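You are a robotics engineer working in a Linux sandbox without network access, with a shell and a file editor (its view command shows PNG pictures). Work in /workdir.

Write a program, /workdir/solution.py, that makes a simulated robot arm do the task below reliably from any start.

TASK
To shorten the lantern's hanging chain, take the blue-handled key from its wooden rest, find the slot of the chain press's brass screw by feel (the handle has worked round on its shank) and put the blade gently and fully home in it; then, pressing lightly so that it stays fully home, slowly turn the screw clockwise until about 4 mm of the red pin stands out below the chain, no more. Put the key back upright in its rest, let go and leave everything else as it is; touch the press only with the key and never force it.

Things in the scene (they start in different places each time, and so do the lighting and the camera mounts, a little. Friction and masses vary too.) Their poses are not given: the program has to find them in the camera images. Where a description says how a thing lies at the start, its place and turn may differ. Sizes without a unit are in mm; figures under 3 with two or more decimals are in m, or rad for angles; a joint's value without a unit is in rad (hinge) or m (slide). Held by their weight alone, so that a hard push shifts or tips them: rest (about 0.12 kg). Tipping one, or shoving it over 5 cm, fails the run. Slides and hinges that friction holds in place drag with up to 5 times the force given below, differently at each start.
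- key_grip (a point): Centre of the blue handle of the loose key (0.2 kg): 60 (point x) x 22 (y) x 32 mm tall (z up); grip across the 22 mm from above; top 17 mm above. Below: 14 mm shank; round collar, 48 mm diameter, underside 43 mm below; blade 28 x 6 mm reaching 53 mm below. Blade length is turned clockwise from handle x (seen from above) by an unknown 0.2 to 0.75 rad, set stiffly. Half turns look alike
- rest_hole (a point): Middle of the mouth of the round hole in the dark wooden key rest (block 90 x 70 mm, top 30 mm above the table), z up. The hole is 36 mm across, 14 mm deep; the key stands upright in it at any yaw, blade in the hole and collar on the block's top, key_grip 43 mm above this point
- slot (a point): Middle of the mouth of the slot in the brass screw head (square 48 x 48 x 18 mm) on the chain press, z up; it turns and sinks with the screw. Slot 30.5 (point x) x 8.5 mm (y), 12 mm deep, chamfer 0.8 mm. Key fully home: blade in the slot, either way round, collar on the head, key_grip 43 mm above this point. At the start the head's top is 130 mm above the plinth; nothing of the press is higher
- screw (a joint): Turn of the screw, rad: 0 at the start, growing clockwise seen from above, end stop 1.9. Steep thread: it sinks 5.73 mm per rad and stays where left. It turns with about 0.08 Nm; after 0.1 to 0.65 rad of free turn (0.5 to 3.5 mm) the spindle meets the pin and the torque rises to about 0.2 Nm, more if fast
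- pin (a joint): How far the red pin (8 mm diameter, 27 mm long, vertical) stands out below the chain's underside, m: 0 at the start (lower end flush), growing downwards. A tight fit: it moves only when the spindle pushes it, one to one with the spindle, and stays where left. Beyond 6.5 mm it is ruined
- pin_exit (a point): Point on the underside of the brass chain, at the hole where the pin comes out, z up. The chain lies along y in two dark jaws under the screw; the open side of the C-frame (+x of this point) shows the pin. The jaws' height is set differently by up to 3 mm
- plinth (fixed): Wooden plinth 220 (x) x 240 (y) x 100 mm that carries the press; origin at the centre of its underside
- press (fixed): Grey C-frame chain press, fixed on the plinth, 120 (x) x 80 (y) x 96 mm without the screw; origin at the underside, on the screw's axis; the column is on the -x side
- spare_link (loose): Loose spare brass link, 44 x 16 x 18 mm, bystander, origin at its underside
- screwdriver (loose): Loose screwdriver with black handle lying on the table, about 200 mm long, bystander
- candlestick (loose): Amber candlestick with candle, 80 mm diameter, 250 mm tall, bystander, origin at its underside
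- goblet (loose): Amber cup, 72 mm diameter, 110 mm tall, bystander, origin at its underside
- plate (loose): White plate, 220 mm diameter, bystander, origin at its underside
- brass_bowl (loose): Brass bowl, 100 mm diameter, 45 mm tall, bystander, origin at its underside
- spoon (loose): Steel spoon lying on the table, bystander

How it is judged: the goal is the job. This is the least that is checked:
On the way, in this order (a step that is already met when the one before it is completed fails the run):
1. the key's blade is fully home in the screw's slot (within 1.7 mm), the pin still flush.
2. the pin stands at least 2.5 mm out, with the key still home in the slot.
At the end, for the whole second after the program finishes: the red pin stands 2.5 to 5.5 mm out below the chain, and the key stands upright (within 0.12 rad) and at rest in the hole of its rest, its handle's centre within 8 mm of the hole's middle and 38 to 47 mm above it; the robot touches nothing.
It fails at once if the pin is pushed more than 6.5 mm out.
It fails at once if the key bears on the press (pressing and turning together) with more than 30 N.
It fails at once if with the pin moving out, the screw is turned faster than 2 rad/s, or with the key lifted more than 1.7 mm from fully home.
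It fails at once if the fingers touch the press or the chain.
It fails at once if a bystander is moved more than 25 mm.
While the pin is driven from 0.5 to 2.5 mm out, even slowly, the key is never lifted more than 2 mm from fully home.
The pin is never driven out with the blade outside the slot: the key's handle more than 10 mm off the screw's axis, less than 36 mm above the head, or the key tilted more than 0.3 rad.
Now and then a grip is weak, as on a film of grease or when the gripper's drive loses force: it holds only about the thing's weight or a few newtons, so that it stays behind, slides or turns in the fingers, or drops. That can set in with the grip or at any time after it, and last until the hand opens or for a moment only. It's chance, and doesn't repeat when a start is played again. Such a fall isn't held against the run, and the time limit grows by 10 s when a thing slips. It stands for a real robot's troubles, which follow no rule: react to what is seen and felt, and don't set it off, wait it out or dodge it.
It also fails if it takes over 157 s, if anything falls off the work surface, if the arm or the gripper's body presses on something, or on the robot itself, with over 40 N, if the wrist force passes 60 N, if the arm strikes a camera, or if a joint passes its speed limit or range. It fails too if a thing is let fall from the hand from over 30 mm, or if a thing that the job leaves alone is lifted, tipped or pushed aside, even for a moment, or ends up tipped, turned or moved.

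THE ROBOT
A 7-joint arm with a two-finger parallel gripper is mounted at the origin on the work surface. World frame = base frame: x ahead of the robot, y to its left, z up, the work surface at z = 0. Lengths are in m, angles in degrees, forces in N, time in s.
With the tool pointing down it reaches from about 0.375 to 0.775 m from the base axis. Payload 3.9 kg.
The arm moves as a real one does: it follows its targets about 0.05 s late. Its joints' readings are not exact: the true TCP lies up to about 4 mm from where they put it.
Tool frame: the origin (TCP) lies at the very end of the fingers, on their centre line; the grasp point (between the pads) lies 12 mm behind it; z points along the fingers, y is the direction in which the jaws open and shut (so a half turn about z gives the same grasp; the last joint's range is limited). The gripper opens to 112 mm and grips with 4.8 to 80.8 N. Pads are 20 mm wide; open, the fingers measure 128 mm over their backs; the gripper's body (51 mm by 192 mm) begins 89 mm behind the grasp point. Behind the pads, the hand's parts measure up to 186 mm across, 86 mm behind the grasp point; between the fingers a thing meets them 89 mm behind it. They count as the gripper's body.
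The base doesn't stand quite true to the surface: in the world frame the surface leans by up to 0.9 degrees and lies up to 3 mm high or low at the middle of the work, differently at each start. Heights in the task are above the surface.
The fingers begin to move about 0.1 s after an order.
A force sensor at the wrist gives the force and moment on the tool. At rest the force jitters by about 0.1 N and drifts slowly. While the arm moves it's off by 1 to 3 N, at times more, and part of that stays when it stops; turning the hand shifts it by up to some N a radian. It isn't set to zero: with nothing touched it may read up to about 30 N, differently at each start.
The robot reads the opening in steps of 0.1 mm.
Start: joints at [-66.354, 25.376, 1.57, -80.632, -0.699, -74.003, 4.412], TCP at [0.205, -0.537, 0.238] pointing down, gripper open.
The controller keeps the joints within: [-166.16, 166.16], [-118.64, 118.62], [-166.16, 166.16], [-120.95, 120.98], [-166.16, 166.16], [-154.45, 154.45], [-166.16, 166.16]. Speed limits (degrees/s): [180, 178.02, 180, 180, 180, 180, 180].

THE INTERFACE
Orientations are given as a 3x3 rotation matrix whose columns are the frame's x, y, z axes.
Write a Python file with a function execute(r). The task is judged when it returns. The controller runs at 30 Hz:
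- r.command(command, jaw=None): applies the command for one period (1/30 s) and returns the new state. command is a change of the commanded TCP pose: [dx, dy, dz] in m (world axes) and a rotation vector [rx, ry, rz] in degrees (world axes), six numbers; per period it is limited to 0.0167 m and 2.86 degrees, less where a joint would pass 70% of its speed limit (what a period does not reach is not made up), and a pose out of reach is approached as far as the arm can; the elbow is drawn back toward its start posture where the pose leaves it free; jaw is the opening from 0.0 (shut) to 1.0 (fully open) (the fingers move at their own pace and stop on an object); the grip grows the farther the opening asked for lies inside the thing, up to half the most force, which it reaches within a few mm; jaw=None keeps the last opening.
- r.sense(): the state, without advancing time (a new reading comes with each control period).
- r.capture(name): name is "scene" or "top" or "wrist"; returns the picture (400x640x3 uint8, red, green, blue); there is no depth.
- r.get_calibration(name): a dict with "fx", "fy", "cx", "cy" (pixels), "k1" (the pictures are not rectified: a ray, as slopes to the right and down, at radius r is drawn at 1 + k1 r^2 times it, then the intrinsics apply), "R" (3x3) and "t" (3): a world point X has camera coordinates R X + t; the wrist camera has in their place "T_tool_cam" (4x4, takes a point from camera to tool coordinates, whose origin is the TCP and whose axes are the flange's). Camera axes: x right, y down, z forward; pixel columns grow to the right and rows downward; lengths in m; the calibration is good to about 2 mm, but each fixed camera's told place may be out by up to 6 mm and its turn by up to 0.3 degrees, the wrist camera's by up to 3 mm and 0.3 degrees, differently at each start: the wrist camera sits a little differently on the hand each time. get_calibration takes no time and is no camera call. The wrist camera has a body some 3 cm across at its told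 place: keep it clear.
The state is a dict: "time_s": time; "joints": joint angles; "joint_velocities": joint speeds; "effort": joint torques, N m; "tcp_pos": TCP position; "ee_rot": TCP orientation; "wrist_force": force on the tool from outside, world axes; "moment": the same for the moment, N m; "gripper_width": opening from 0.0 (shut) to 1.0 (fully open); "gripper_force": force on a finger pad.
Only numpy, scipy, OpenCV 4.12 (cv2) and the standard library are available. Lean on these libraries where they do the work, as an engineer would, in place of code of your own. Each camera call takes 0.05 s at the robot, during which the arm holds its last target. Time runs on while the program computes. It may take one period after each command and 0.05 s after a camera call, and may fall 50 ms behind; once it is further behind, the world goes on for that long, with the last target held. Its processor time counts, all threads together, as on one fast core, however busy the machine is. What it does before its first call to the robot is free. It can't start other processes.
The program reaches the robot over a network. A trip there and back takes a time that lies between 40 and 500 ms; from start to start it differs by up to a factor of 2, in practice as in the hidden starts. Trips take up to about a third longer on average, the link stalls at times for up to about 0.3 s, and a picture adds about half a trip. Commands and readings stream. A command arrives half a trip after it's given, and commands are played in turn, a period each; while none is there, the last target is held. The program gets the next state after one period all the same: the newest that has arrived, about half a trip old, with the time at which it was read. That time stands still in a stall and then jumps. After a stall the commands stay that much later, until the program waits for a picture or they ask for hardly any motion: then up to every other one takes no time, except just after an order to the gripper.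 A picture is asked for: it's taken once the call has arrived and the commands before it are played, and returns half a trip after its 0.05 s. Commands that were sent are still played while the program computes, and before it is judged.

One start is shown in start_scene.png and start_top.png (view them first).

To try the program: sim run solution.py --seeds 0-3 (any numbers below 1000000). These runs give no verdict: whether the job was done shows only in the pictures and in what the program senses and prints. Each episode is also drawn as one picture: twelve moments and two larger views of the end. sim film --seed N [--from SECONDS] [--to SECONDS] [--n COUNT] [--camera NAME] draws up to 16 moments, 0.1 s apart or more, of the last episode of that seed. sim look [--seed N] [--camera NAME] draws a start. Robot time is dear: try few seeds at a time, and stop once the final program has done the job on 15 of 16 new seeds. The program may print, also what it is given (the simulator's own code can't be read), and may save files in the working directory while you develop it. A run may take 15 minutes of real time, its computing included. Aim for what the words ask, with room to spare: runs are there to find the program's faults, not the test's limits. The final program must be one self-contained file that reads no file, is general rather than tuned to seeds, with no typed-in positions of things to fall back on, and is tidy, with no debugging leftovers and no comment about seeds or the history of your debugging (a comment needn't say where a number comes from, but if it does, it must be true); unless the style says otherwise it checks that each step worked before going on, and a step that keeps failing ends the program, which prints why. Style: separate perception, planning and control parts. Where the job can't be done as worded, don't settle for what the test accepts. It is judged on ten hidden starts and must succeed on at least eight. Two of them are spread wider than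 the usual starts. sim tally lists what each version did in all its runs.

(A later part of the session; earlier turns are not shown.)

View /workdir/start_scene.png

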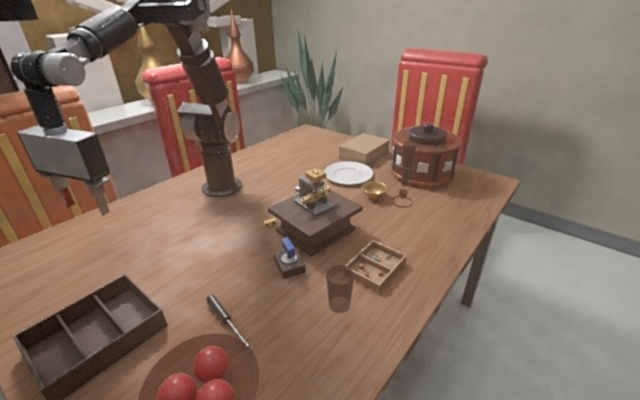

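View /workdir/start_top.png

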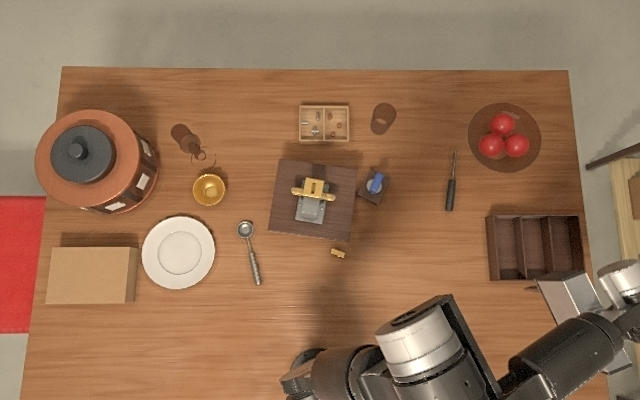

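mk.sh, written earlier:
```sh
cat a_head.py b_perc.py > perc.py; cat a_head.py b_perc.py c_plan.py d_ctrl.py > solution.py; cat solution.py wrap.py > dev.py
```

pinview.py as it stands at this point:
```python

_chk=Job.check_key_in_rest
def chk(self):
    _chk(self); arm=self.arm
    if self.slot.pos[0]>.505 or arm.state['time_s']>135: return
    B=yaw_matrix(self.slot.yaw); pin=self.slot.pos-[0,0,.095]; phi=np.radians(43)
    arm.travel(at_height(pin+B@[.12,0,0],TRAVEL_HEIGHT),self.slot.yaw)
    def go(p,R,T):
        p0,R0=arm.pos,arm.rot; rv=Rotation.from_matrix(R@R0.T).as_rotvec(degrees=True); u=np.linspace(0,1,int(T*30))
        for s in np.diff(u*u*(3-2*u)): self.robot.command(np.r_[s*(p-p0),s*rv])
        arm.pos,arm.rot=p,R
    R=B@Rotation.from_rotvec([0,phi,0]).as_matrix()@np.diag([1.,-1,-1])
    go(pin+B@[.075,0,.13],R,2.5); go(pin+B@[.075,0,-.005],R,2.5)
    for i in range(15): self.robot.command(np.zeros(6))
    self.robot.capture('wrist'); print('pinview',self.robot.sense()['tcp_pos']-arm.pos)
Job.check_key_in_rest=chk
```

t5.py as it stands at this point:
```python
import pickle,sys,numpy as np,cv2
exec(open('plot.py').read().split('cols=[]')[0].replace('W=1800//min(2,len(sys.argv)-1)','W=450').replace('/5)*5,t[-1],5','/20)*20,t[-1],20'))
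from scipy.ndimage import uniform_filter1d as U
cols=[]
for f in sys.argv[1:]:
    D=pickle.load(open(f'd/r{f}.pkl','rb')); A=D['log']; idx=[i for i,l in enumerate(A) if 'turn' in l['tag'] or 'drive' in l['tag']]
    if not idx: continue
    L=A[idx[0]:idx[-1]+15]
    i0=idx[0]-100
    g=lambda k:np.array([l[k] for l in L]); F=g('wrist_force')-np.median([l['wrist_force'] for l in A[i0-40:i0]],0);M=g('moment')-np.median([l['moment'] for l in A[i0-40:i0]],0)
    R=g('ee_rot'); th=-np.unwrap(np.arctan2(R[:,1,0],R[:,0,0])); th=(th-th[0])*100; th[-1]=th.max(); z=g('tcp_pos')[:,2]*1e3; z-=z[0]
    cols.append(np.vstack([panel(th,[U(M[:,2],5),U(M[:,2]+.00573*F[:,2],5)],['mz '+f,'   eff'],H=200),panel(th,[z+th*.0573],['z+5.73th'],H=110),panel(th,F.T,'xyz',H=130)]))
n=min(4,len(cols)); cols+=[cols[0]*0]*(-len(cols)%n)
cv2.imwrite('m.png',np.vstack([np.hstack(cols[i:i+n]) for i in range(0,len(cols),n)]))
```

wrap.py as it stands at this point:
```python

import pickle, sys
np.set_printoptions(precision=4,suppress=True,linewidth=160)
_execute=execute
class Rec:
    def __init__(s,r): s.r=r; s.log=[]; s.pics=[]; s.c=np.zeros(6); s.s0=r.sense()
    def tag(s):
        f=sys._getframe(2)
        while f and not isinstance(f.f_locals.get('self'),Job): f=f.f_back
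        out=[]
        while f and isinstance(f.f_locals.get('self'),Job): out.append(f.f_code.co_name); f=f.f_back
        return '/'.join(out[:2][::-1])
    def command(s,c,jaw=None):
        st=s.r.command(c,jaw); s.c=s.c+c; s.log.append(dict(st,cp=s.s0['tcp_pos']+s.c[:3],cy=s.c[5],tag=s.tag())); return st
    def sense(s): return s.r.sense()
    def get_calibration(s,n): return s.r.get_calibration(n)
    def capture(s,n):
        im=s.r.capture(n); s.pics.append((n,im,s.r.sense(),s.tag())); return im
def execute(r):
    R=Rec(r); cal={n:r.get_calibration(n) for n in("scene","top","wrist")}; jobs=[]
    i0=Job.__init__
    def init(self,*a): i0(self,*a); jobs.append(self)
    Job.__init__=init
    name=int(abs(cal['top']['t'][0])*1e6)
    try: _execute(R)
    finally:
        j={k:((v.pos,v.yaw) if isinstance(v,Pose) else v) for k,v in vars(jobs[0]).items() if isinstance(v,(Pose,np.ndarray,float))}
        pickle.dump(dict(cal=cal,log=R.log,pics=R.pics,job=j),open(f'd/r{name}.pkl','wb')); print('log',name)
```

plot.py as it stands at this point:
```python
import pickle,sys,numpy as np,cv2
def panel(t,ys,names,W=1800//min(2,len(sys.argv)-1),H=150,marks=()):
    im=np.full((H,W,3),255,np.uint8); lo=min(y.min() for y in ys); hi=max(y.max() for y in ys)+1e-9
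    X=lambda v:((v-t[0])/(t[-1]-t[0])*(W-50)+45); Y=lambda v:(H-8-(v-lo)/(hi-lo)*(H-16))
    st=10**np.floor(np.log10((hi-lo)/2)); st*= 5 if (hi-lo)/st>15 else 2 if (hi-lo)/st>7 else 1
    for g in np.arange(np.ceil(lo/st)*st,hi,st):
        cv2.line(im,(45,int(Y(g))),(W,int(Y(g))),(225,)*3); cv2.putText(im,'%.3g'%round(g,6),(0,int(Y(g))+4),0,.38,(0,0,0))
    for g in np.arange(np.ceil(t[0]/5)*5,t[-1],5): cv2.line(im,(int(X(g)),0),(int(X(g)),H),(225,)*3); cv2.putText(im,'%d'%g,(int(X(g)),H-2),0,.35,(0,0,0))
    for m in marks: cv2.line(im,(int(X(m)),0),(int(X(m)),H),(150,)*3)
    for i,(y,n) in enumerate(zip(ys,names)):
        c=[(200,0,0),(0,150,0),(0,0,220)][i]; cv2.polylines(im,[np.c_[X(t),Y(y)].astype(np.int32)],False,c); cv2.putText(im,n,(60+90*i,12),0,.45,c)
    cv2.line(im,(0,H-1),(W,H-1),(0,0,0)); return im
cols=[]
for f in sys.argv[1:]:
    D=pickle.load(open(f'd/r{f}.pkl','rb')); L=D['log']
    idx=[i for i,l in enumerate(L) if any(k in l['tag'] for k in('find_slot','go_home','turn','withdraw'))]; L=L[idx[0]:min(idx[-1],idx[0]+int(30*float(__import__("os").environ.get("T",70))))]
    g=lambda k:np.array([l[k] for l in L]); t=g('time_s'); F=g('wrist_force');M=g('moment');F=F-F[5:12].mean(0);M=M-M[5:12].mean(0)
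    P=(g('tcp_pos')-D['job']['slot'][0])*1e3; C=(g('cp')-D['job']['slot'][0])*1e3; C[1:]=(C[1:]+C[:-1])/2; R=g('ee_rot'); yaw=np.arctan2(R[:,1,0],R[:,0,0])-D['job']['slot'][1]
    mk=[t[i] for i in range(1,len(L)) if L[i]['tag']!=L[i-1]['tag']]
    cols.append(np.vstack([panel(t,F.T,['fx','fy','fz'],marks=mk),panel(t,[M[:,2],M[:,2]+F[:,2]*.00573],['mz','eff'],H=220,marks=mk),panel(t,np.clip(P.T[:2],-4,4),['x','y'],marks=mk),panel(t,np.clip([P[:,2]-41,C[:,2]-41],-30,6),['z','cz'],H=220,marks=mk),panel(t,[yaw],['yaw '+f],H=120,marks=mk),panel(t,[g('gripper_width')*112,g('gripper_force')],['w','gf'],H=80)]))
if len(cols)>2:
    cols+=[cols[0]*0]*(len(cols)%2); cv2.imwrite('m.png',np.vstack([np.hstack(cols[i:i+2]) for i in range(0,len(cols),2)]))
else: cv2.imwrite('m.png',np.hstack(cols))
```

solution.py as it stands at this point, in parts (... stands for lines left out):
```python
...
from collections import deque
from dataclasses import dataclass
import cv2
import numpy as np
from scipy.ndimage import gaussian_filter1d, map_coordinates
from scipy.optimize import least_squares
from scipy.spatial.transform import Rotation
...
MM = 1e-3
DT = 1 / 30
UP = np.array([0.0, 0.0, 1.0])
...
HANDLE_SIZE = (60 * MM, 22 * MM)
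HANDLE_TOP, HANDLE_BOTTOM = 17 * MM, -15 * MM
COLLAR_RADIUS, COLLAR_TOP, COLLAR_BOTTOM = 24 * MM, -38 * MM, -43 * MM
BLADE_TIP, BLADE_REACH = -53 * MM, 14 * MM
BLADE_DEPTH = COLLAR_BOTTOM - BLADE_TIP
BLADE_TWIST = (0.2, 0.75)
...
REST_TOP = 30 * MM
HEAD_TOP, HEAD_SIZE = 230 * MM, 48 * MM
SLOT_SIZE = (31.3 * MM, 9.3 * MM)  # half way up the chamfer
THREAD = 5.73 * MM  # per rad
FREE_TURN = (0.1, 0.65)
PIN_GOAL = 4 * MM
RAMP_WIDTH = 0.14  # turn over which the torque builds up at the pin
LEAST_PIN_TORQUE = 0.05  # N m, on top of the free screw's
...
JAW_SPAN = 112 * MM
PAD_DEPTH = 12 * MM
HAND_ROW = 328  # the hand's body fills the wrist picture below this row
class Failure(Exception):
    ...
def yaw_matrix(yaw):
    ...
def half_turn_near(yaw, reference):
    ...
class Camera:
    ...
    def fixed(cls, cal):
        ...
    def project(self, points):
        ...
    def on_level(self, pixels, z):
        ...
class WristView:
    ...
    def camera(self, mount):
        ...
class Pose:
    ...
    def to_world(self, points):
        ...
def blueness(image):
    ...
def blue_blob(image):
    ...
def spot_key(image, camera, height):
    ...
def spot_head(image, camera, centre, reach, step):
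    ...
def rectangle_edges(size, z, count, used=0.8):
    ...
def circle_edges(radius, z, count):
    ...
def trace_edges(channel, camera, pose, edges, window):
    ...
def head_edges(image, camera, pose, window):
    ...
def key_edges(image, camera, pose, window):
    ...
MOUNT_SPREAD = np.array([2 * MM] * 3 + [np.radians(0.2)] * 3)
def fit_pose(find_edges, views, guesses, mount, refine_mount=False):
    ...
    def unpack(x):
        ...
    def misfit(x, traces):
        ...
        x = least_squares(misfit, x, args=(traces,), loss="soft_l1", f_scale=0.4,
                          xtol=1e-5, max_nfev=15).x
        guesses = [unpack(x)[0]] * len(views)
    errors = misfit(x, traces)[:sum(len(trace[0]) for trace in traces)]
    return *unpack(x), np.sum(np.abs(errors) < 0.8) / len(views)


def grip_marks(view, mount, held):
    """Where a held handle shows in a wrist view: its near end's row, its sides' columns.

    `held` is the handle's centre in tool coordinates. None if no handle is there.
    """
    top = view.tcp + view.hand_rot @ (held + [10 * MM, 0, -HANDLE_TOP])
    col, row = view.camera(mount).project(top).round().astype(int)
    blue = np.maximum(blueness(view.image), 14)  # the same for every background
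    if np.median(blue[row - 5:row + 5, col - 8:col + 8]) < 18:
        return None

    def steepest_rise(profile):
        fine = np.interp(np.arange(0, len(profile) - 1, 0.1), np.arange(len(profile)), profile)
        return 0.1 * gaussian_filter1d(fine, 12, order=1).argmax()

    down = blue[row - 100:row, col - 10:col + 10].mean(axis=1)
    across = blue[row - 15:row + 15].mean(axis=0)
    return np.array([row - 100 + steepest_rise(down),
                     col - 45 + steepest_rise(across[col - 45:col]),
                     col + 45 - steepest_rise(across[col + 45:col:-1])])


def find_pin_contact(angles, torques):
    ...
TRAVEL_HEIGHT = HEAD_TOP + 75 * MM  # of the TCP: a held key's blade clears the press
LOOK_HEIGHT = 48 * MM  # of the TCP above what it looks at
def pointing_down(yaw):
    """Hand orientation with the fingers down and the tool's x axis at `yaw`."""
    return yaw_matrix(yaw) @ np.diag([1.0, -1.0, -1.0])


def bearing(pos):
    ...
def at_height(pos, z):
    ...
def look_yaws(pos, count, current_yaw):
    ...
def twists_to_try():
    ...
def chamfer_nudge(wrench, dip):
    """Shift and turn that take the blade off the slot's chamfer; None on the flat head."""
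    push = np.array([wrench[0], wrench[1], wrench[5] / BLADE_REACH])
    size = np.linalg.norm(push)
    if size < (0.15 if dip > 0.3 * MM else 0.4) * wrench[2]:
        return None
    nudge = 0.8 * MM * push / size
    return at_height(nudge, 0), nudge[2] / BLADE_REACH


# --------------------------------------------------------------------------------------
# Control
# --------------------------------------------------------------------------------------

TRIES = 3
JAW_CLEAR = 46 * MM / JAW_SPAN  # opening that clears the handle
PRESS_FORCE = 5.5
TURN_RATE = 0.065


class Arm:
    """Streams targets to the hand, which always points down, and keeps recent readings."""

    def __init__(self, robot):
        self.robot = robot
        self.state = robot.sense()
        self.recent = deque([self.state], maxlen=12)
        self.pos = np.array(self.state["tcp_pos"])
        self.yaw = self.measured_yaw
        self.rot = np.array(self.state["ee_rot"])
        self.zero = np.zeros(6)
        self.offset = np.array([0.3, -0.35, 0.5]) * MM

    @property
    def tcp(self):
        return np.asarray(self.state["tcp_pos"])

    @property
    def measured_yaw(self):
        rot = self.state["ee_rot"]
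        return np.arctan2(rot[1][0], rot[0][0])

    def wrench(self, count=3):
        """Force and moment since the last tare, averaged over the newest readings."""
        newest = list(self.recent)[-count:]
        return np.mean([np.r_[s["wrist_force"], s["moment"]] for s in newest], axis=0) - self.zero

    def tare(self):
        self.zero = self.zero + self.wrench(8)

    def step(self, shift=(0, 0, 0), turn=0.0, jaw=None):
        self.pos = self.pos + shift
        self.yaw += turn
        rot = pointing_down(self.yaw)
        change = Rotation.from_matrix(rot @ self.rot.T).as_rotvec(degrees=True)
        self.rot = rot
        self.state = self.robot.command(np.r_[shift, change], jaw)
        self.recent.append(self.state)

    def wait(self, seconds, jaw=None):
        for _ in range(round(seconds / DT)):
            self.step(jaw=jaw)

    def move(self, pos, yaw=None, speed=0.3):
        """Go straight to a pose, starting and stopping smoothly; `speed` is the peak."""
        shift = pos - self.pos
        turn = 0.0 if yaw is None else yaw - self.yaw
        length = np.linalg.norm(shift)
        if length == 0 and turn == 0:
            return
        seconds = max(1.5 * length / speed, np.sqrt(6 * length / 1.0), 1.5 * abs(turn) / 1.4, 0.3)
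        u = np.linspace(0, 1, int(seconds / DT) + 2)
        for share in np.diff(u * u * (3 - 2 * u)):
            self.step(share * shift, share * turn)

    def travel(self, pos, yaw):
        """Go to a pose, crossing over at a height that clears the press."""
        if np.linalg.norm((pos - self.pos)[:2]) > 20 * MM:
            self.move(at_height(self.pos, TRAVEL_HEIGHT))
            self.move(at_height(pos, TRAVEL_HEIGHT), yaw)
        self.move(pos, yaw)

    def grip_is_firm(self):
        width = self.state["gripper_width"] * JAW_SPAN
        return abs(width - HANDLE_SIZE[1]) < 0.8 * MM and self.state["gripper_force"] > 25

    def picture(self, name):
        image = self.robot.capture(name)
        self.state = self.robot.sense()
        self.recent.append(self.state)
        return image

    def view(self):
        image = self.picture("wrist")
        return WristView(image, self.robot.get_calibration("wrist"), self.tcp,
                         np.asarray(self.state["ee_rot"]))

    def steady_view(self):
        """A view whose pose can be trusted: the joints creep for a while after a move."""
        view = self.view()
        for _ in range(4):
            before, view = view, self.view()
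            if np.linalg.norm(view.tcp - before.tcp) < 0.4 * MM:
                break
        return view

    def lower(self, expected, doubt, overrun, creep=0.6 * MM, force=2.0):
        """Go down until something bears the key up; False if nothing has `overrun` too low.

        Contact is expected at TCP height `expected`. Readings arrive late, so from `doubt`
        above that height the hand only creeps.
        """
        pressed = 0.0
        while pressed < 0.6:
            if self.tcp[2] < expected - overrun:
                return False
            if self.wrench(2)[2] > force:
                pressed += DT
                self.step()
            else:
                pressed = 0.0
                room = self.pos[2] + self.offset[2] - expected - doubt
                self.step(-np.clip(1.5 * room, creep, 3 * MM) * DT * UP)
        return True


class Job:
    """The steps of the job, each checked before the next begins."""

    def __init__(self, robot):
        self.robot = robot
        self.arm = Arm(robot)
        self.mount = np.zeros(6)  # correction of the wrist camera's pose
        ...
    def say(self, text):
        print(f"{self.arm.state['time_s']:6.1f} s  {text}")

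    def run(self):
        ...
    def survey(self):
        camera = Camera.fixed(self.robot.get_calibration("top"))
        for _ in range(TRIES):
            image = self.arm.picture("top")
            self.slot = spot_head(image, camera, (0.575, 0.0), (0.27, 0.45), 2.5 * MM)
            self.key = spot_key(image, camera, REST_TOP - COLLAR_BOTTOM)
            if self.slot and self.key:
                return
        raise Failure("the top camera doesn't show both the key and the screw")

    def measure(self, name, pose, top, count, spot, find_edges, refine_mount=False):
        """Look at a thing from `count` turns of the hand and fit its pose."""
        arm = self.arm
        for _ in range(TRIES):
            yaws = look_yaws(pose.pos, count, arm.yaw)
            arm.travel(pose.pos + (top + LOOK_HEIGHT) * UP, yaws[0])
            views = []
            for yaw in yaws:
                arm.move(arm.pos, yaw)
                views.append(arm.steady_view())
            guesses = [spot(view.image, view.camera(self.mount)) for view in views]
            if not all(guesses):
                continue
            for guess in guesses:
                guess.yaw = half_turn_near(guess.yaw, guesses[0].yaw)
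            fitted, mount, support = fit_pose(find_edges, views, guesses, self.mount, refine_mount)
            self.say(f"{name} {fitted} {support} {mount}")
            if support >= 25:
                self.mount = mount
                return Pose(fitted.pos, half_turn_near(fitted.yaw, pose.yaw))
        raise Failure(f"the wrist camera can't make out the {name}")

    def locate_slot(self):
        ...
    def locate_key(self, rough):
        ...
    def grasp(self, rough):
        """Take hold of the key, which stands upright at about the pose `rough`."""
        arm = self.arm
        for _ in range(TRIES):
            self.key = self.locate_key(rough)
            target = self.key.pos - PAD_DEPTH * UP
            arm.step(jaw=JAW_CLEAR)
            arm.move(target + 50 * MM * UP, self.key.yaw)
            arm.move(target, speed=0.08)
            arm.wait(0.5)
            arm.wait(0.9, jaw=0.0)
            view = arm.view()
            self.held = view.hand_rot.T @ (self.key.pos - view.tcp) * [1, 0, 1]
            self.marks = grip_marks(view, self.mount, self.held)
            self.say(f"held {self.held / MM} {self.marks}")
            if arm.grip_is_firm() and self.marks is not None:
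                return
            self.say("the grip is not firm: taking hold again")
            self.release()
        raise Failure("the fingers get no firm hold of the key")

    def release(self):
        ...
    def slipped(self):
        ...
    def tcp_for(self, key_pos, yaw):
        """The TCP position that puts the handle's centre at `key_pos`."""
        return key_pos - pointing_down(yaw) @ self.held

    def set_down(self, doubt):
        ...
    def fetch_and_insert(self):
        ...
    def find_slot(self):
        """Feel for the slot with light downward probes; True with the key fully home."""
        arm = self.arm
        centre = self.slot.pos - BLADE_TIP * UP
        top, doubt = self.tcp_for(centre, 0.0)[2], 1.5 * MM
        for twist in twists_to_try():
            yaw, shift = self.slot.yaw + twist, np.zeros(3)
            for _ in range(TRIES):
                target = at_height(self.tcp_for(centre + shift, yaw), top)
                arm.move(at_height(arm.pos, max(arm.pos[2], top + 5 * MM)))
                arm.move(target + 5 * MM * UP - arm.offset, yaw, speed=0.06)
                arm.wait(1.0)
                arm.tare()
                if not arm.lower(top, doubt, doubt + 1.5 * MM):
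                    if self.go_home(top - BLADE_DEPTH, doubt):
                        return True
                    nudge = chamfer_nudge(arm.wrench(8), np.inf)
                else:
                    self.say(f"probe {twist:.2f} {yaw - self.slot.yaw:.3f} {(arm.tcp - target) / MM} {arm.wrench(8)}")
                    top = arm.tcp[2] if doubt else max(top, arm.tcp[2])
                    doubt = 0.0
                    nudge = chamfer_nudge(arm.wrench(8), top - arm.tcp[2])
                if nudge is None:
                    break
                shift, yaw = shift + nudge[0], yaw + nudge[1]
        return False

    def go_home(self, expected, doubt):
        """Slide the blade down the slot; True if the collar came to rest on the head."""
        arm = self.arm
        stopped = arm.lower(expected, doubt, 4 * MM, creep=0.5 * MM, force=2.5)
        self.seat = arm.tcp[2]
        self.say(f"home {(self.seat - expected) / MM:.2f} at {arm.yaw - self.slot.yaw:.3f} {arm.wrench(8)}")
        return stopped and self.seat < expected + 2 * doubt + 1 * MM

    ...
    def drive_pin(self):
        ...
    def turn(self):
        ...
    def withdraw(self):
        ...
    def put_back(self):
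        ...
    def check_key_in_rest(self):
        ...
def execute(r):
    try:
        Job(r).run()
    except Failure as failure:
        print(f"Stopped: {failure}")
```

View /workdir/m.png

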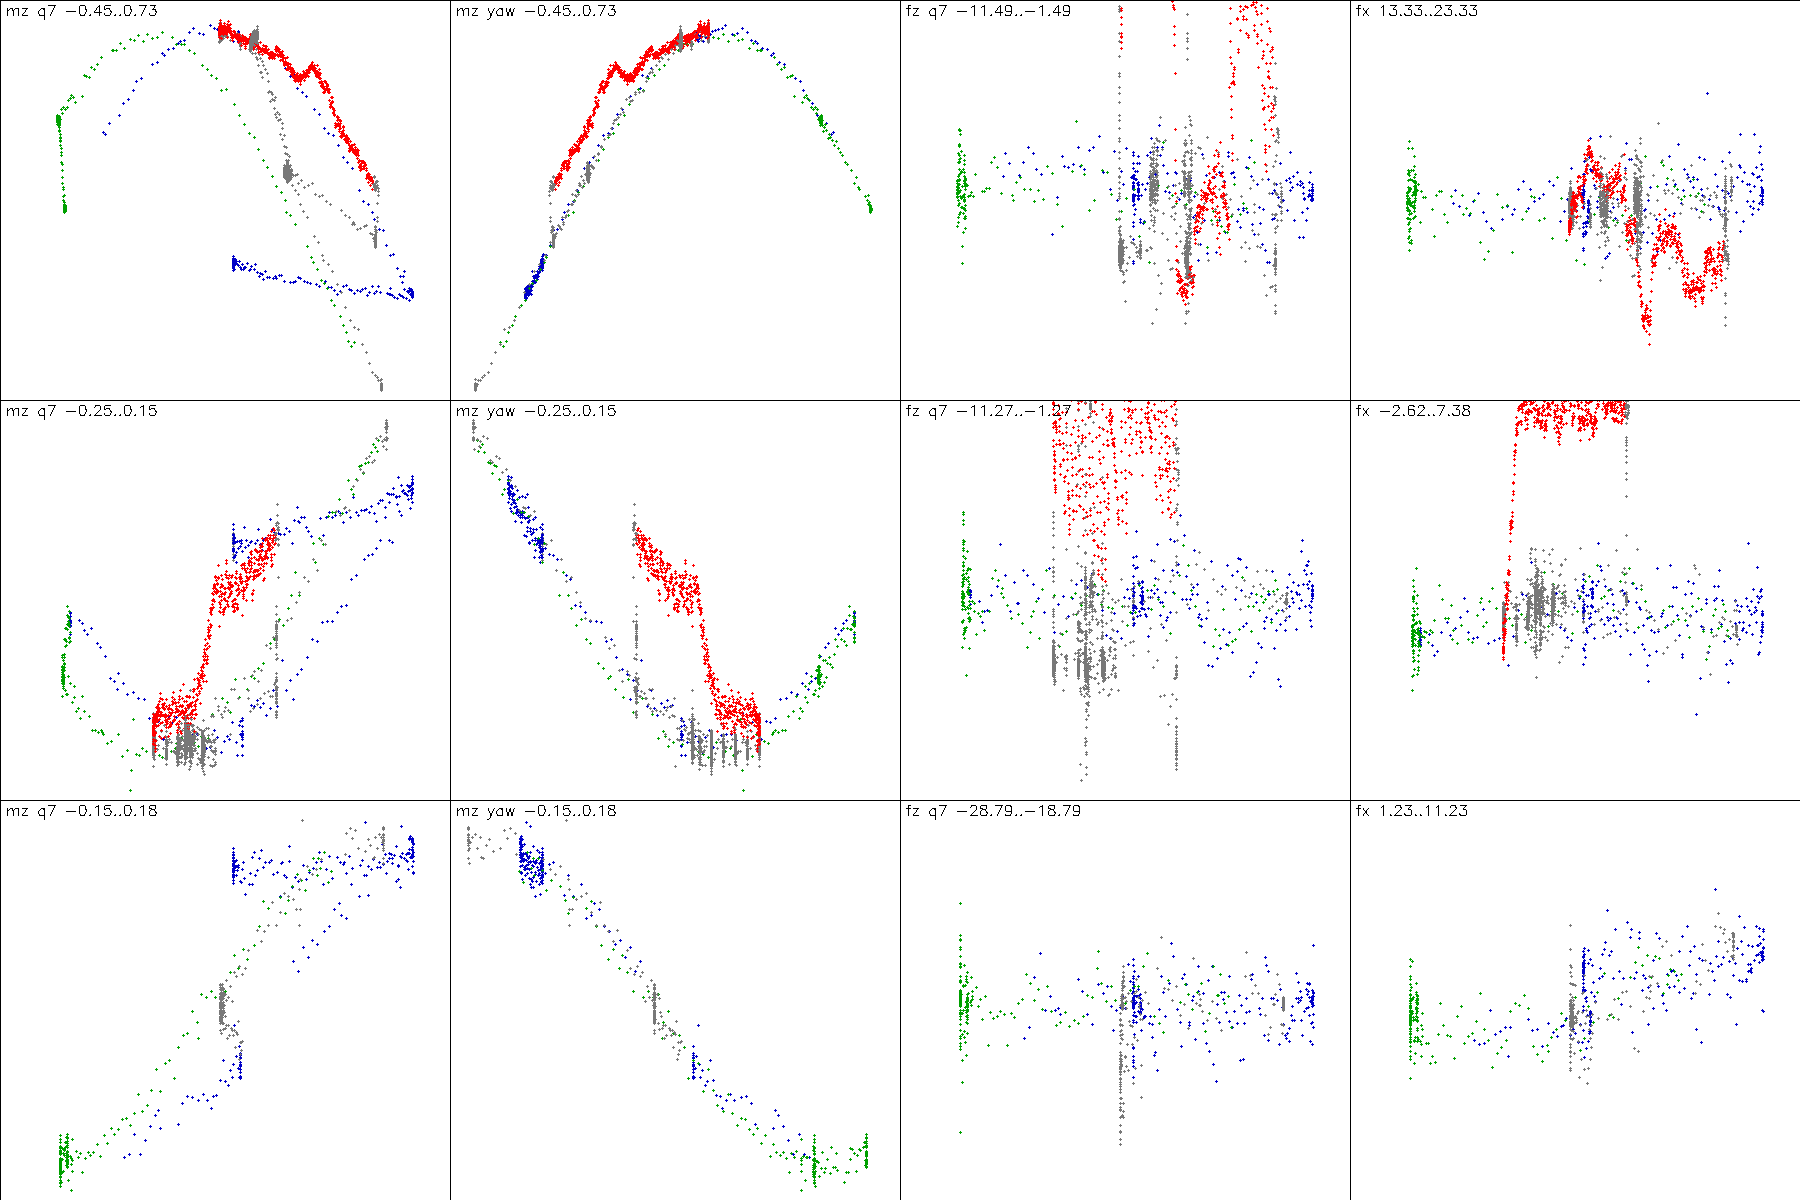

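```bash
cd /workdir; python3 - <<'E'
s=open('b_perc.py').read()
s=s[:s.index('def grip_marks')]+'''def handle_row(view, mount, held):
    """The picture row of a held handle's near end, which shifts if the key slips.

    `held` is the handle's centre in tool coordinates. None if no handle is there.
    """
    top = view.tcp + view.hand_rot @ (held + [10 * MM, 0, -HANDLE_TOP])
    col, row = view.camera(mount).project(top).round().astype(int)
    first = row - 100
    profile = blueness(view.image)[first:HAND_ROW, col - 10:col + 10].mean(axis=1)
    if profile.max() < 20:
        return None
    rows = np.arange(0, len(profile) - 1, 0.1)
    profile = np.interp(rows, np.arange(len(profile)), np.maximum(profile, 14))
    return first + rows[gaussian_filter1d(profile, 12, order=1).argmax()]


def yaw_terms(yaw):
    return np.array([np.ones_like(yaw), np.cos(yaw), np.sin(yaw)]).T


def fit_sensor_offset(yaws, wrenches):
    """The idle reading of the force sensor, which varies as a sine of the hand's yaw."""
    return np.linalg.lstsq(yaw_terms(np.array(yaws)), np.array(wrenches), rcond=None)[0]


def find_pin_contact(angles, torques):
    """The screw angle half way up the torque's rise at the pin; None before that rise."""
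    latest = min(FREE_TURN[1] + RAMP_WIDTH, angles[-1] - RAMP_WIDTH / 2)
    best_error, best = np.inf, None
    for middle in np.arange(FREE_TURN[0], latest, 0.01):
        terms = np.c_[np.ones(len(angles)), np.clip((angles - middle) / RAMP_WIDTH, -0.5, 0.5)]
        weights = np.linalg.lstsq(terms, torques, rcond=None)[0]
        error = np.sum((terms @ weights - torques) ** 2)
        if weights[1] > LEAST_PIN_TORQUE and error < best_error:
            best_error, best = error, middle
    return best


'''
open('b_perc.py','w').write(s)
E
cat > c_plan.py <<'E'
# --------------------------------------------------------------------------------------
# Planning
# --------------------------------------------------------------------------------------

TRAVEL_HEIGHT = HEAD_TOP + 75 * MM  # of the TCP: a held key's blade clears the press
LOOK_HEIGHT = 48 * MM  # of the TCP above what it looks at
PRESS_FORCE = 7.0


def pointing_down(yaw):
    """Hand orientation with the fingers down and the tool's x axis at `yaw`."""
    return yaw_matrix(yaw) @ np.diag([1.0, -1.0, -1.0])


def bearing(pos):
    """The direction from the base, and the hand yaw that centres the last joint there."""
    return np.arctan2(pos[1], pos[0])


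def at_height(pos, z):
    return np.array([pos[0], pos[1], z])


def look_yaws(pos, current_yaw):
    """Two opposite hand yaws, between which the error of the camera's mount cancels."""
    yaws = bearing(pos) + np.array([-np.pi / 2, np.pi / 2])
    return yaws if current_yaw < bearing(pos) else yaws[::-1]


def twists_to_try():
    """Guesses at the blade's twist: one pass over its range, then a pass between those."""
    angles = np.linspace(*BLADE_TWIST, 11)
    return [*angles[1::2], *angles[0::2]]


def chamfer_nudge(wrench):
    """Shift and turn that take a blocked blade off the chamfer; None on the flat head."""
    push = np.array([wrench[0], wrench[1], wrench[5] / BLADE_REACH])
    size = np.linalg.norm(push)
    if size < 0.33 * wrench[2]:
        return None
    nudge = 0.8 * MM * push / size
    return at_height(nudge, 0), nudge[2] / BLADE_REACH


class Stroke:
    """The hand's motion, period by period, while it turns the screw and sinks with it."""

    SWING_TIME = 2.3  # with which the elbow follows the rate of turn
    SWING_RETREAT = 37 * MM  # per rad/s
    SINK_ADVANCE = 0.65  # retreat given back per unit of descent

    def __init__(self, direction):
        self.outward = yaw_matrix(direction)[:, 0]
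        self.rate = self.turned = self.swing = self.descent = self.retreat = 0.0
        self.unloaded = 0.0

    def advance(self, wrench, headroom):
        """The next shift and turn; `headroom` is how far the target may rise and stay home."""
        self.unloaded = self.unloaded + DT if wrench[2] < 1.5 else 0.0
        wanted = 0.0 if self.unloaded > 0.4 else min(0.035 + 0.07 * self.turned, 0.1)
        self.rate += np.clip(wanted - self.rate, -0.2 * DT, 0.04 * DT)
        self.turned += self.rate * DT

        sink = THREAD * self.rate * np.clip((self.turned - 0.03) / 0.1, 0, 1)
        down = max(sink + 0.06 * MM * (PRESS_FORCE - wrench[2]), -headroom / 1.0)
        down = np.clip(down, 0, 1 * MM)
        self.descent += down * DT

        # Turning the hand swings the elbow. If that reversed the elbow joint, its friction
        # would press the key down harder; a slight retreat towards the base prevents it.
        self.swing += (self.rate - self.swing) * DT / self.SWING_TIME
        retreat = max(0.0, self.SWING_RETREAT * self.swing - self.SINK_ADVANCE * self.descent)
        shift = (self.retreat - retreat) * self.outward - down * DT * UP
        self.retreat = retreat

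        side_load = wrench[:2] - np.clip(wrench[:2], -2.0, 2.0)
        return shift + at_height(0.04 * MM * side_load * DT, 0), -self.rate * DT


E
cat > d_ctrl.py <<'E'
# --------------------------------------------------------------------------------------
# Control
# --------------------------------------------------------------------------------------

TRIES = 3
JAW_CLEAR = 46 * MM / JAW_SPAN  # opening that clears the handle
SLIP_PER_ROW = 1.7 * MM  # of the key along the fingers, per picture row


class Arm:
    """Streams targets to the hand, which always points down, and keeps its readings."""

    def __init__(self, robot):
        self.robot = robot
        self.yaws, self.wrenches, self.offsets = [], [], []
        self.record(robot.sense())
        self.pos, self.yaw, self.rot = self.tcp, self.yaws[-1], self.hand_rot
        self.idle = np.zeros((3, 6))

    def record(self, state):
        self.state = state
        self.tcp, self.hand_rot = np.array(state["tcp_pos"]), np.array(state["ee_rot"])
        self.yaws.append(np.arctan2(self.hand_rot[1, 0], self.hand_rot[0, 0]))
        self.wrenches.append(np.r_[state["wrist_force"], state["moment"]])

    @property
    def offset(self):
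        """Where the resting TCP reads, relative to its target."""
        return np.mean(self.offsets, axis=0)

    def wrench(self, count):
        """Force and moment from outside, averaged over the newest readings."""
        idle = yaw_terms(np.array(self.yaws[-count:])) @ self.idle
        return np.mean(self.wrenches[-count:] - idle, axis=0)

    def learn_sensor_offset(self):
        """To be called while the hand has touched nothing yet."""
        self.idle = fit_sensor_offset(self.yaws, self.wrenches)

    def tare(self):
        self.idle[0] += self.wrench(6)

    def grip_is_firm(self):
        width = self.state["gripper_width"] * JAW_SPAN
        return abs(width - HANDLE_SIZE[1]) < 0.8 * MM and self.state["gripper_force"] > 25

    def step(self, shift=(0, 0, 0), turn=0.0, jaw=None):
        self.pos = self.pos + shift
        self.yaw += turn
        rot = pointing_down(self.yaw)
        change = Rotation.from_matrix(rot @ self.rot.T).as_rotvec(degrees=True)
        self.rot = rot
        self.record(self.robot.command(np.r_[shift, change], jaw))

    def wait(self, seconds, jaw=None):
        for _ in range(round(seconds / DT)):
            self.step(jaw=jaw)

    def move(self, pos, yaw=None, speed=0.3):
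        """Go straight to a pose, starting and stopping smoothly; `speed` is the peak."""
        shift = pos - self.pos
        turn = 0.0 if yaw is None else yaw - self.yaw
        length = np.linalg.norm(shift)
        if length < 1e-6 and abs(turn) < 1e-6:
            return
        seconds = max(1.5 * length / speed, np.sqrt(6 * length), 1.5 * abs(turn) / 1.45, 0.3)
        u = np.linspace(0, 1, int(seconds / DT) + 2)
        for share in np.diff(u * u * (3 - 2 * u)):
            self.step(share * shift, share * turn)

    def travel(self, pos, yaw):
        """Go to a pose, crossing over at a height that clears the press."""
        if np.linalg.norm((pos - self.pos)[:2]) > 20 * MM:
            self.move(at_height(self.pos, TRAVEL_HEIGHT))
            self.move(at_height(pos, TRAVEL_HEIGHT), yaw)
        self.move(pos, yaw)

    def lower(self, expected, doubt, overrun, creep=0.7 * MM):
        """Go down until something bears the key up; False if it gets `overrun` too low.

        Contact is expected at TCP height `expected`. Readings arrive late, so from `doubt`
        above that height the hand only creeps.
        """
        offset, pressed = self.offset[2], 0.0
        while pressed < 0.6:
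            if self.wrench(2)[2] > 2.3:
                pressed += DT
                self.step()
            elif min(self.tcp[2], self.pos[2] + offset + 3 * MM) < expected - overrun:
                return False
            else:
                pressed = 0.0
                room = self.pos[2] + offset - expected - doubt
                self.step(-np.clip(2.0 * room, creep, 3 * MM) * DT * UP)
        return True

    def picture(self, name):
        image = self.robot.capture(name)
        self.record(self.robot.sense())
        return image

    def view(self):
        image = self.picture("wrist")
        return WristView(image, self.robot.get_calibration("wrist"), self.tcp, self.hand_rot)

    def steady_view(self):
        """A view whose pose can be trusted: the joints creep for a while after a move."""
        view = self.view()
        for _ in range(3):
            before, view = view, self.view()
            if np.linalg.norm(view.tcp - before.tcp) < 0.6 * MM:
                break
        self.offsets.append(self.tcp - self.pos)
        return view


class Job:
    """The steps of the job, each checked before the next begins."""

    def __init__(self, robot):
        self.robot = robot
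        self.arm = Arm(robot)
        self.mount = np.zeros(6)  # correction of the wrist camera's pose
        self.slot = None  # pose of the slot at the start
        self.rest = None  # pose of the key in its rest
        self.held = None  # the handle's centre in tool coordinates
        self.row = None  # where the handle showed in the wrist picture when gripped
        self.twists = twists_to_try()
        self.start_yaw = None  # hand yaw at which the screw began to turn
        self.torques = []  # (screw angle, torque on the screw)

    def say(self, text):
        print(f"{self.arm.state['time_s']:6.1f} s  {text}")

    def run(self):
        self.locate_slot_and_key()
        self.insert_key()
        try:
            self.drive_pin()
        finally:
            self.withdraw()
            self.return_key()
        self.say("done")

    # Finding things

    def survey(self):
        """Rough poses of the slot and the key, from the top camera."""
        camera = Camera.fixed(self.robot.get_calibration("top"))
        for _ in range(TRIES):
            image = self.arm.picture("top")
            slot = spot_head(image, camera, (0.575, 0.0), (0.27, 0.45), 2.5 * MM)
            key = spot_key(image, camera, REST_TOP - COLLAR_BOTTOM)
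            if slot and key:
                return [Pose(p.pos, half_turn_near(p.yaw, bearing(p.pos))) for p in (slot, key)]
        raise Failure("the top camera doesn't show both the key and the screw")

    def measure(self, name, rough, top, spot, find_edges, refine_mount=False):
        """Look at a thing from two opposite sides and fit its pose."""
        arm = self.arm
        for _ in range(TRIES):
            views = []
            for yaw in look_yaws(rough.pos, arm.yaw):
                arm.travel(rough.pos + (top + LOOK_HEIGHT) * UP, yaw)
                views.append(arm.steady_view())
            guesses = [spot(view.image, view.camera(self.mount)) for view in views]
            if not all(guesses):
                continue
            guesses[0].yaw = half_turn_near(guesses[0].yaw, rough.yaw)
            guesses[1].yaw = half_turn_near(guesses[1].yaw, guesses[0].yaw)
            pose, mount, support = fit_pose(find_edges, views, guesses, self.mount, refine_mount)
            if support >= 25:
                self.mount = mount
                self.say(f"{name} at {np.round(pose.pos / MM, 1)} mm, yaw {pose.yaw:.3f} {support}")
                return pose
        raise Failure(f"the wrist camera can't make out the {name}")

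    def locate_key(self, rough):
        return self.measure("key", rough, HANDLE_TOP,
                            lambda image, camera: spot_key(image, camera, rough.pos[2]), key_edges)

    def locate_slot_and_key(self):
        slot, key = self.survey()
        self.slot = self.measure(
            "slot", slot, 0.0,
            lambda image, camera: spot_head(image, camera, slot.pos, (0.06, 0.06), MM),
            head_edges, refine_mount=True)
        self.rest = self.locate_key(Pose(key.pos + (self.slot.pos[2] - HEAD_TOP) * UP, key.yaw))
        self.arm.learn_sensor_offset()

    # Holding the key

    def tcp_for(self, key_pos, yaw):
        """The TCP position that puts the handle's centre at `key_pos`."""
        return key_pos - pointing_down(yaw) @ self.held

    def key_in_hand(self):
        return Pose(self.arm.tcp + self.arm.hand_rot @ self.held, self.arm.yaws[-1])

    def grasp(self, key):
        """Take hold of the key, which stands upright at the measured pose `key`."""
        arm = self.arm
        for _ in range(TRIES):
            target = key.pos - PAD_DEPTH * UP - arm.offset
            arm.step(jaw=JAW_CLEAR)
            arm.move(target + 50 * MM * UP, key.yaw + 0.02)  # never clockwise of the key
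            arm.move(target, speed=0.08)
            arm.wait(0.4, jaw=27 * MM / JAW_SPAN)
            arm.tare()
            for opening in np.linspace(27, 18, 24) * MM:
                arm.step(jaw=opening / JAW_SPAN)
            arm.wait(0.3, jaw=0.0)
            view = arm.view()
            self.held = view.hand_rot.T @ (key.pos - view.tcp) * [1, 0, 1]
            self.row = handle_row(view, self.mount, self.held)
            self.say(f"held {self.held / MM} {self.row} {arm.offset / MM}")
            if arm.grip_is_firm() and self.row is not None:
                return
            self.say("the grip is not firm: taking hold again")
            self.release()
            key = self.locate_key(key)
        raise Failure("the fingers get no firm hold of the key")

    def release(self):
        self.arm.wait(0.6, jaw=JAW_CLEAR)
        self.arm.move(self.arm.pos + 50 * MM * UP, speed=0.1)
        self.arm.step(jaw=1.0)

    def slip(self):
        """About how far the key has moved in the fingers; 0 if it is still well held."""
        row = handle_row(self.arm.view(), self.mount, self.held)
        self.say(f"row {row and row - self.row} {self.arm.state['gripper_force']:.1f}")
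        if row is None or self.arm.state["gripper_width"] * JAW_SPAN < HANDLE_SIZE[1] / 2:
            return np.inf
        if abs(row - self.row) < 1.2 and self.arm.grip_is_firm():
            return 0.0
        self.say("the grip has slipped or weakened")
        return abs(row - self.row) * SLIP_PER_ROW + 1 * MM

    def lift_from(self, key):
        """Grasp the key and raise it, not quite out of its hole, until it comes along."""
        arm = self.arm
        for _ in range(TRIES):
            self.grasp(key)
            if self.lift_a_little(key):
                return
            key = self.locate_key(key)
        raise Failure("the key keeps slipping out of the fingers")

    def lift_a_little(self, key):
        """Raise the held key from its pose `key`; if it slips, set it back and let go."""
        arm = self.arm
        seat = self.tcp_for(key.pos, arm.yaw)[2]
        arm.move(at_height(arm.pos, seat + 7 * MM), speed=0.02)
        if not self.slip():
            return True
        arm.lower(seat, 7 * MM, 0.0, creep=1.5 * MM)
        self.release()
        return False

    def return_key(self):
        """Stand the held key in its rest, let go, and see that it stands there."""
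        arm = self.arm
        target = self.tcp_for(self.rest.pos, self.rest.yaw)
        arm.travel(target + 45 * MM * UP, self.rest.yaw)
        slip = min(self.slip(), 28 * MM)
        arm.move(target + (13 * MM + slip) * UP - arm.offset, speed=0.06)
        arm.wait(0.8)
        arm.tare()
        landed = arm.lower(target[2], slip, 6 * MM + slip, creep=1.5 * MM if slip else 1 * MM)
        self.say(f"rest {landed} {(arm.tcp - target) / MM}")
        self.release()
        view = arm.steady_view()
        guess = spot_key(view.image, view.camera(self.mount), self.rest.pos[2])
        guess.yaw = half_turn_near(guess.yaw, self.rest.yaw)
        seen, _, support = fit_pose(key_edges, [view], [guess], self.mount)
        self.say(f"end {(seen.pos - self.rest.pos) / MM} {(guess.pos - self.rest.pos) / MM} {support}")

    # Into the slot

    def insert_key(self):
        key = self.rest
        for _ in range(TRIES):
            self.lift_from(key)
            self.arm.travel(at_height(self.slot.pos, TRAVEL_HEIGHT),
                            self.slot.yaw + self.twists[0] - 0.1)
            if not self.slip() and self.find_slot():
                return
            self.arm.move(at_height(self.arm.pos, max(self.arm.pos[2], TRAVEL_HEIGHT)), speed=0.05)
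            self.return_key()
            if not self.twists:
                break
            key = self.locate_key(self.rest)
        raise Failure("the blade doesn't find the slot")

    def find_slot(self):
        """Feel for the slot with light downward probes; True with the key fully home."""
        arm = self.arm
        centre = self.slot.pos - BLADE_TIP * UP
        top, doubt = self.tcp_for(centre, 0.0)[2], 1.0 * MM
        while self.twists:
            yaw, shift = self.slot.yaw + self.twists[0], np.zeros(3)
            for _ in range(TRIES):
                above = at_height(self.tcp_for(centre + shift, yaw), top + 5 * MM) - arm.offset
                arm.move(at_height(arm.pos, max(arm.pos[2], above[2])))
                arm.move(above, yaw, speed=0.06)
                arm.wait(0.9)
                arm.tare()
                if not arm.grip_is_firm():
                    return False
                if not arm.lower(top, doubt, 1.2 * (doubt + MM)):
                    if self.slide_home(top - BLADE_DEPTH, doubt):
                        return True
                nudge = chamfer_nudge(arm.wrench(8))
                self.say(f"probe {yaw - self.slot.yaw:.3f} {(arm.tcp - above - arm.offset + 5 * MM * UP) / MM} {arm.wrench(8)}")
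                if nudge is None:
                    if arm.tcp[2] < top - 3 * MM and self.slip():
                        return False
                    top, doubt = arm.tcp[2], 0.0
                    break
                shift, yaw = shift + nudge[0], yaw + nudge[1]
            self.twists.pop(0)
        return False

    def slide_home(self, expected, doubt):
        """Slide the blade down the slot; True if the collar came to rest on the head."""
        arm = self.arm
        stopped = arm.lower(expected, doubt, 5 * MM, creep=0.6 * MM)
        self.say(f"home {(arm.tcp[2] - expected) / MM:.2f} at {arm.yaw - self.slot.yaw:.3f} {doubt} {arm.wrench(8)}")
        return stopped and arm.tcp[2] < expected + 2 * doubt + 1 * MM

    # Turning the screw

    def drive_pin(self):
        for _ in range(TRIES):
            if not self.slip() and self.turn_screw():
                return
            self.regrip_in_slot()
        raise Failure("the grip keeps slipping while the screw is turned")

    def regrip_in_slot(self):
        arm = self.arm
        rough = self.key_in_hand()
        self.release()
        key = self.locate_key(rough)
        self.grasp(key)
        if not arm.lower(arm.tcp[2], 0.0, 3 * MM, creep=0.6 * MM):
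            raise Failure("the key doesn't sit on the screw's head")

    def turn_screw(self):
        """Turn until the pin is out by its goal; False if the grip gives way first.

        The pin moves with the screw from the angle at which the torque rises.
        """
        arm = self.arm
        stroke = Stroke(bearing(arm.pos))
        seat, first_yaw, offset = arm.tcp[2], arm.yaws[-1], arm.offset[2]
        goal = FREE_TURN[0] + PIN_GOAL / THREAD
        contact = None
        while True:
            wrench, yaw = arm.wrench(4), arm.yaws[-1]
            sunk = (seat - arm.tcp[2]) / THREAD
            if not arm.grip_is_firm() or sunk > first_yaw - yaw + 1.5 * MM / THREAD:
                self.say("the grip has slipped or weakened")
                return False
            if wrench[2] > 20 or wrench[5] > 0.7:
                raise Failure("the screw is too stiff to turn without forcing it")
            if stroke.unloaded > 6:
                raise Failure("the key has lost touch with the screw's head")
            if self.start_yaw is None and sunk > 0.05:
                self.start_yaw = yaw + sunk
            if self.start_yaw is None and stroke.turned > 0.5:
                raise Failure("the screw doesn't turn with the key")
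            if self.start_yaw is not None:
                # Pressing on the steep thread adds to the torque.
                self.torques.append((self.start_yaw - yaw, wrench[5] + THREAD * wrench[2]))
                angle = self.start_yaw - arm.yaw
                if angle >= goal:
                    contact = find_pin_contact(*np.transpose(self.torques))
                    goal = angle + 0.02 if contact is None else contact + PIN_GOAL / THREAD
                if angle >= goal:
                    self.say(f"pin met at {contact:.2f} rad and driven out "
                             f"{(angle - contact) * THREAD / MM:.1f} mm  {angle:.3f} {sunk:.3f} {first_yaw - self.start_yaw:.3f}")
                    return True
                if contact is None and angle > FREE_TURN[1] + 2 * RAMP_WIDTH:
                    raise Failure("no rise in torque shows where the spindle meets the pin")
            arm.step(*stroke.advance(wrench, arm.tcp[2] - 0.35 * MM - arm.pos[2] - offset))

    def withdraw(self):
        arm = self.arm
        key = self.key_in_hand()
        arm.move(arm.pos + 1.5 * MM * UP, arm.yaw + 0.03)
        if not self.lift_a_little(key):
            self.lift_from(self.locate_key(key))
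        arm.move(arm.pos + 10 * MM * UP, speed=0.03)


def execute(r):
    try:
        Job(r).run()
    except Failure as failure:
        print(f"Stopped: {failure}")
E
sed -i 's/from collections import deque\n//' a_head.py; sed -i '/^from collections/d' a_head.py
sed -i "s/'find_slot','go_home','turn','withdraw'/'find_slot','slide_home','turn_screw','withdraw'/" plot.py
python3 - <<'E'
s=open('/workdir/pinview.py').read()
s=s.replace('Job.check_key_in_rest','Job.run').replace("[.075,0,-.005]","[.078,0,-.012]").replace('radians(43)','radians(47)')
open('/workdir/pinview.py','w').write(s)
s=open('/workdir/t5.py').read()
s=s.replace("'turn' in l['tag'] or 'drive' in l['tag']","'turn_screw' in l['tag']")
a=s.index("    i0=idx[0]-100"); b=s.index("    R=g('ee_rot')")
s=s[:a]+'''    g=lambda k:np.array([l[k] for l in L]); R=g('ee_rot'); y=np.arctan2(R[:,1,0],R[:,0,0]); W=np.c_[g('wrist_force'),g('moment')]-np.c_[y*0+1,np.cos(y),np.sin(y)]@D['job']['idle']; F,M=W[:,:3],W[:,3:]
'''+s[b:]
open('/workdir/t5.py','w').write(s)
s=open('/workdir/wrap.py').read()
s=s.replace("        pickle.dump","        j['idle']=R.idle\n        pickle.dump").replace("st=s.r.command(c,jaw);","st=s.r.command(c,jaw); s.idle=s.jobs[0].arm.idle.copy() if 'turn_screw' in s.tag() else s.idle;").replace("s.log=[];","s.log=[]; s.idle=np.zeros((3,6));").replace("jobs=[]\n","jobs=R.jobs=[]\n")
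open('/workdir/wrap.py','w').write(s)
E
sh mk.sh; cat solution.py pinview.py wrap.py > dev2.py; sim run dev2.py --seeds 0,17,21 | tee out.txt; python3 t5.py $(awk '/ log /{print $2}' out.txt)
```

View /workdir/m.png

```text
seed 0: ran (113.45 s, 0.13 s of it while the program computed)
  peaks (forces smoothed over 0.04 s; joint_speed as a share of its limit): {'wrist_N': 10.21, 'joint_speed': 0.75}
  printed:
      12.9 s  slot at [496.   82.8 228.9] mm, yaw -0.015 54.0
      23.4 s  key at [ 556.2 -177.2   71.4] mm, yaw -0.187 68.0
      28.9 s  held [ -0.2433  -0.     -11.8038] 213.0 [ 0.1084 -0.358   0.3956]
      30.4 s  row -0.09999999999999432 40.0
      33.9 s  row -0.09999999999999432 40.0
      38.9 s  probe 0.255 [0.1382 0.0029 1.2947] [-0.7269  0.1655  7.3508  0.0584  0.2434  0.005 ]
      44.4 s  probe 0.365 [0.139  0.029  0.0033] [-1.1331  0.0023  6.2381  0.0356  0.2596  0.0055]
      50.2 s  probe 0.475 [ 0.1208 -0.0311 -0.077 ] [-0.8287  0.2406  7.8585  0.0851  0.2531  0.0024]
      55.8 s  probe 0.585 [ 0.0633  0.0173 -0.2601] [-0.7115  0.0217  5.9838  0.0546  0.2205  0.0099]
      66.9 s  home 0.41 at 0.695 0.0 [ 0.2175 -0.0057  5.5557  0.0752 -0.0208  0.0026]
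      67.9 s  row 0.09999999999999432 40.0
      85.0 s  pin met at 0.35 rad and driven out 4.0 mm  1.051 0.947 0.050
      87.0 s  row 0.0 40.0
      91.2 s  row 0.19999999999998863 40.0
      99.8 s  rest True [ 0.2184 -0.1746 -0.3713]
     103.0 s  end [ 1.4809 -0.1869  1.1793] [ 3.6169 -0.9462  0.    ] 78.0
     103.0 s  done
    pinview [ 0.0004 -0.0006  0.0007]
    log 11420
seed 17: ran (95.54 s, 0.07 s of it while the program computed)
  peaks (forces smoothed over 0.04 s; joint_speed as a share of its limit): {'wrist_N': 11.59, 'joint_speed': 0.45}
  printed:
      12.1 s  slot at [465.6  90.6 229. ] mm, yaw 0.047 51.5
      21.9 s  key at [ 463.4 -119.    71.7] mm, yaw -0.791 68.5
      26.3 s  held [  0.058    0.     -11.8091] 205.7 [-0.0036 -0.4542  0.4232]
      27.7 s  row 0.0 40.2
      30.9 s  row 0.0 40.2
      45.5 s  home 0.48 at 0.255 0.001 [-0.7975  0.313   6.2993  0.1066  0.1562  0.0205]
      46.3 s  row -0.09999999999999432 40.2
      67.1 s  pin met at 0.65 rad and driven out 4.0 mm  1.349 1.225 0.119
      69.0 s  row 0.30000000000001137 40.2
      73.0 s  row 0.20000000000001705 40.2
      82.6 s  rest True [ 0.4061 -0.0028 -1.4631]
      85.3 s  end [ 1.1702 -0.3975 -0.2079] [ 2.6677 -2.5171  0.    ] 62.0
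      85.3 s  done
    pinview [ 0.0002 -0.0023  0.0006]
    log 20243
seed 21: ran (155.64 s, 0.22 s of it while the program computed)
  peaks (forces smoothed over 0.04 s; joint_speed as a share of its limit): {'wrist_N': 10.0, 'joint_speed': 0.45}
  printed:
      11.8 s  slot at [477.9 -41.2 226.2] mm, yaw -0.395 47.0
      22.9 s  key at [ 670.9 -221.1   69.3] mm, yaw 0.330 65.0
      28.7 s  held [  0.0637  -0.     -11.8242] 196.5 [ 0.0123 -0.269   0.3796]
      30.1 s  row 0.0 40.2
      33.5 s  row 11.199999999999989 40.2
      33.5 s  the grip has slipped or weakened
      36.8 s  row 0.0 40.2
      45.3 s  rest True [ 0.3908 -0.2543 -0.0604]
      49.0 s  end [ 0.5662 -0.1147  1.1401] [3.8233 0.7618 0.    ] 70.0
      59.9 s  key at [ 671.5 -221.1   69.9] mm, yaw 0.317 66.0
      65.6 s  held [ -0.0687   0.     -12.0004] 196.7 [ 0.0574 -0.3519  0.559 ]
      67.0 s  row 0.0 40.2
      70.5 s  row 1.3000000000000114 40.2
      70.5 s  the grip has slipped or weakened
      73.8 s  row 11.100000000000023 40.2
      73.8 s  the grip has slipped or weakened
      93.9 s  rest True [ 0.2541 -0.0201  0.5373]
      97.0 s  end [0.0125 0.2276 0.2968] [3.9394 1.2002 0.    ] 70.0
     106.9 s  key at [ 671.2 -220.9   70. ] mm, yaw 0.319 66.0
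     112.6 s  held [ -0.0486   0.     -12.0902] 196.6 [ 0.0856 -0.3681  0.6455]
     114.0 s  row 0.0 40.2
     117.4 s  row 1.4000000000000057 40.2
     117.4 s  the grip has slipped or weakened
     120.7 s  row 11.099999999999994 40.2
     120.7 s  the grip has slipped or weakened
     140.9 s  rest True [ 0.4744 -0.0187  0.5388]
     143.9 s  end [0.769  0.1373 1.3306] [3.8326 0.9582 0.    ] 70.0
     153.9 s  key at [ 671.5 -220.8   69.9] mm, yaw 0.319 65.5
    Stopped: the blade doesn't find the slot
    log 89169
seed 0 drawn, picture: /workdir/pics/film_17_0.png
seed 17 drawn, picture: /workdir/pics/film_17_17.png
seed 21 drawn, picture: /workdir/pics/film_17_21.png
3 run
```

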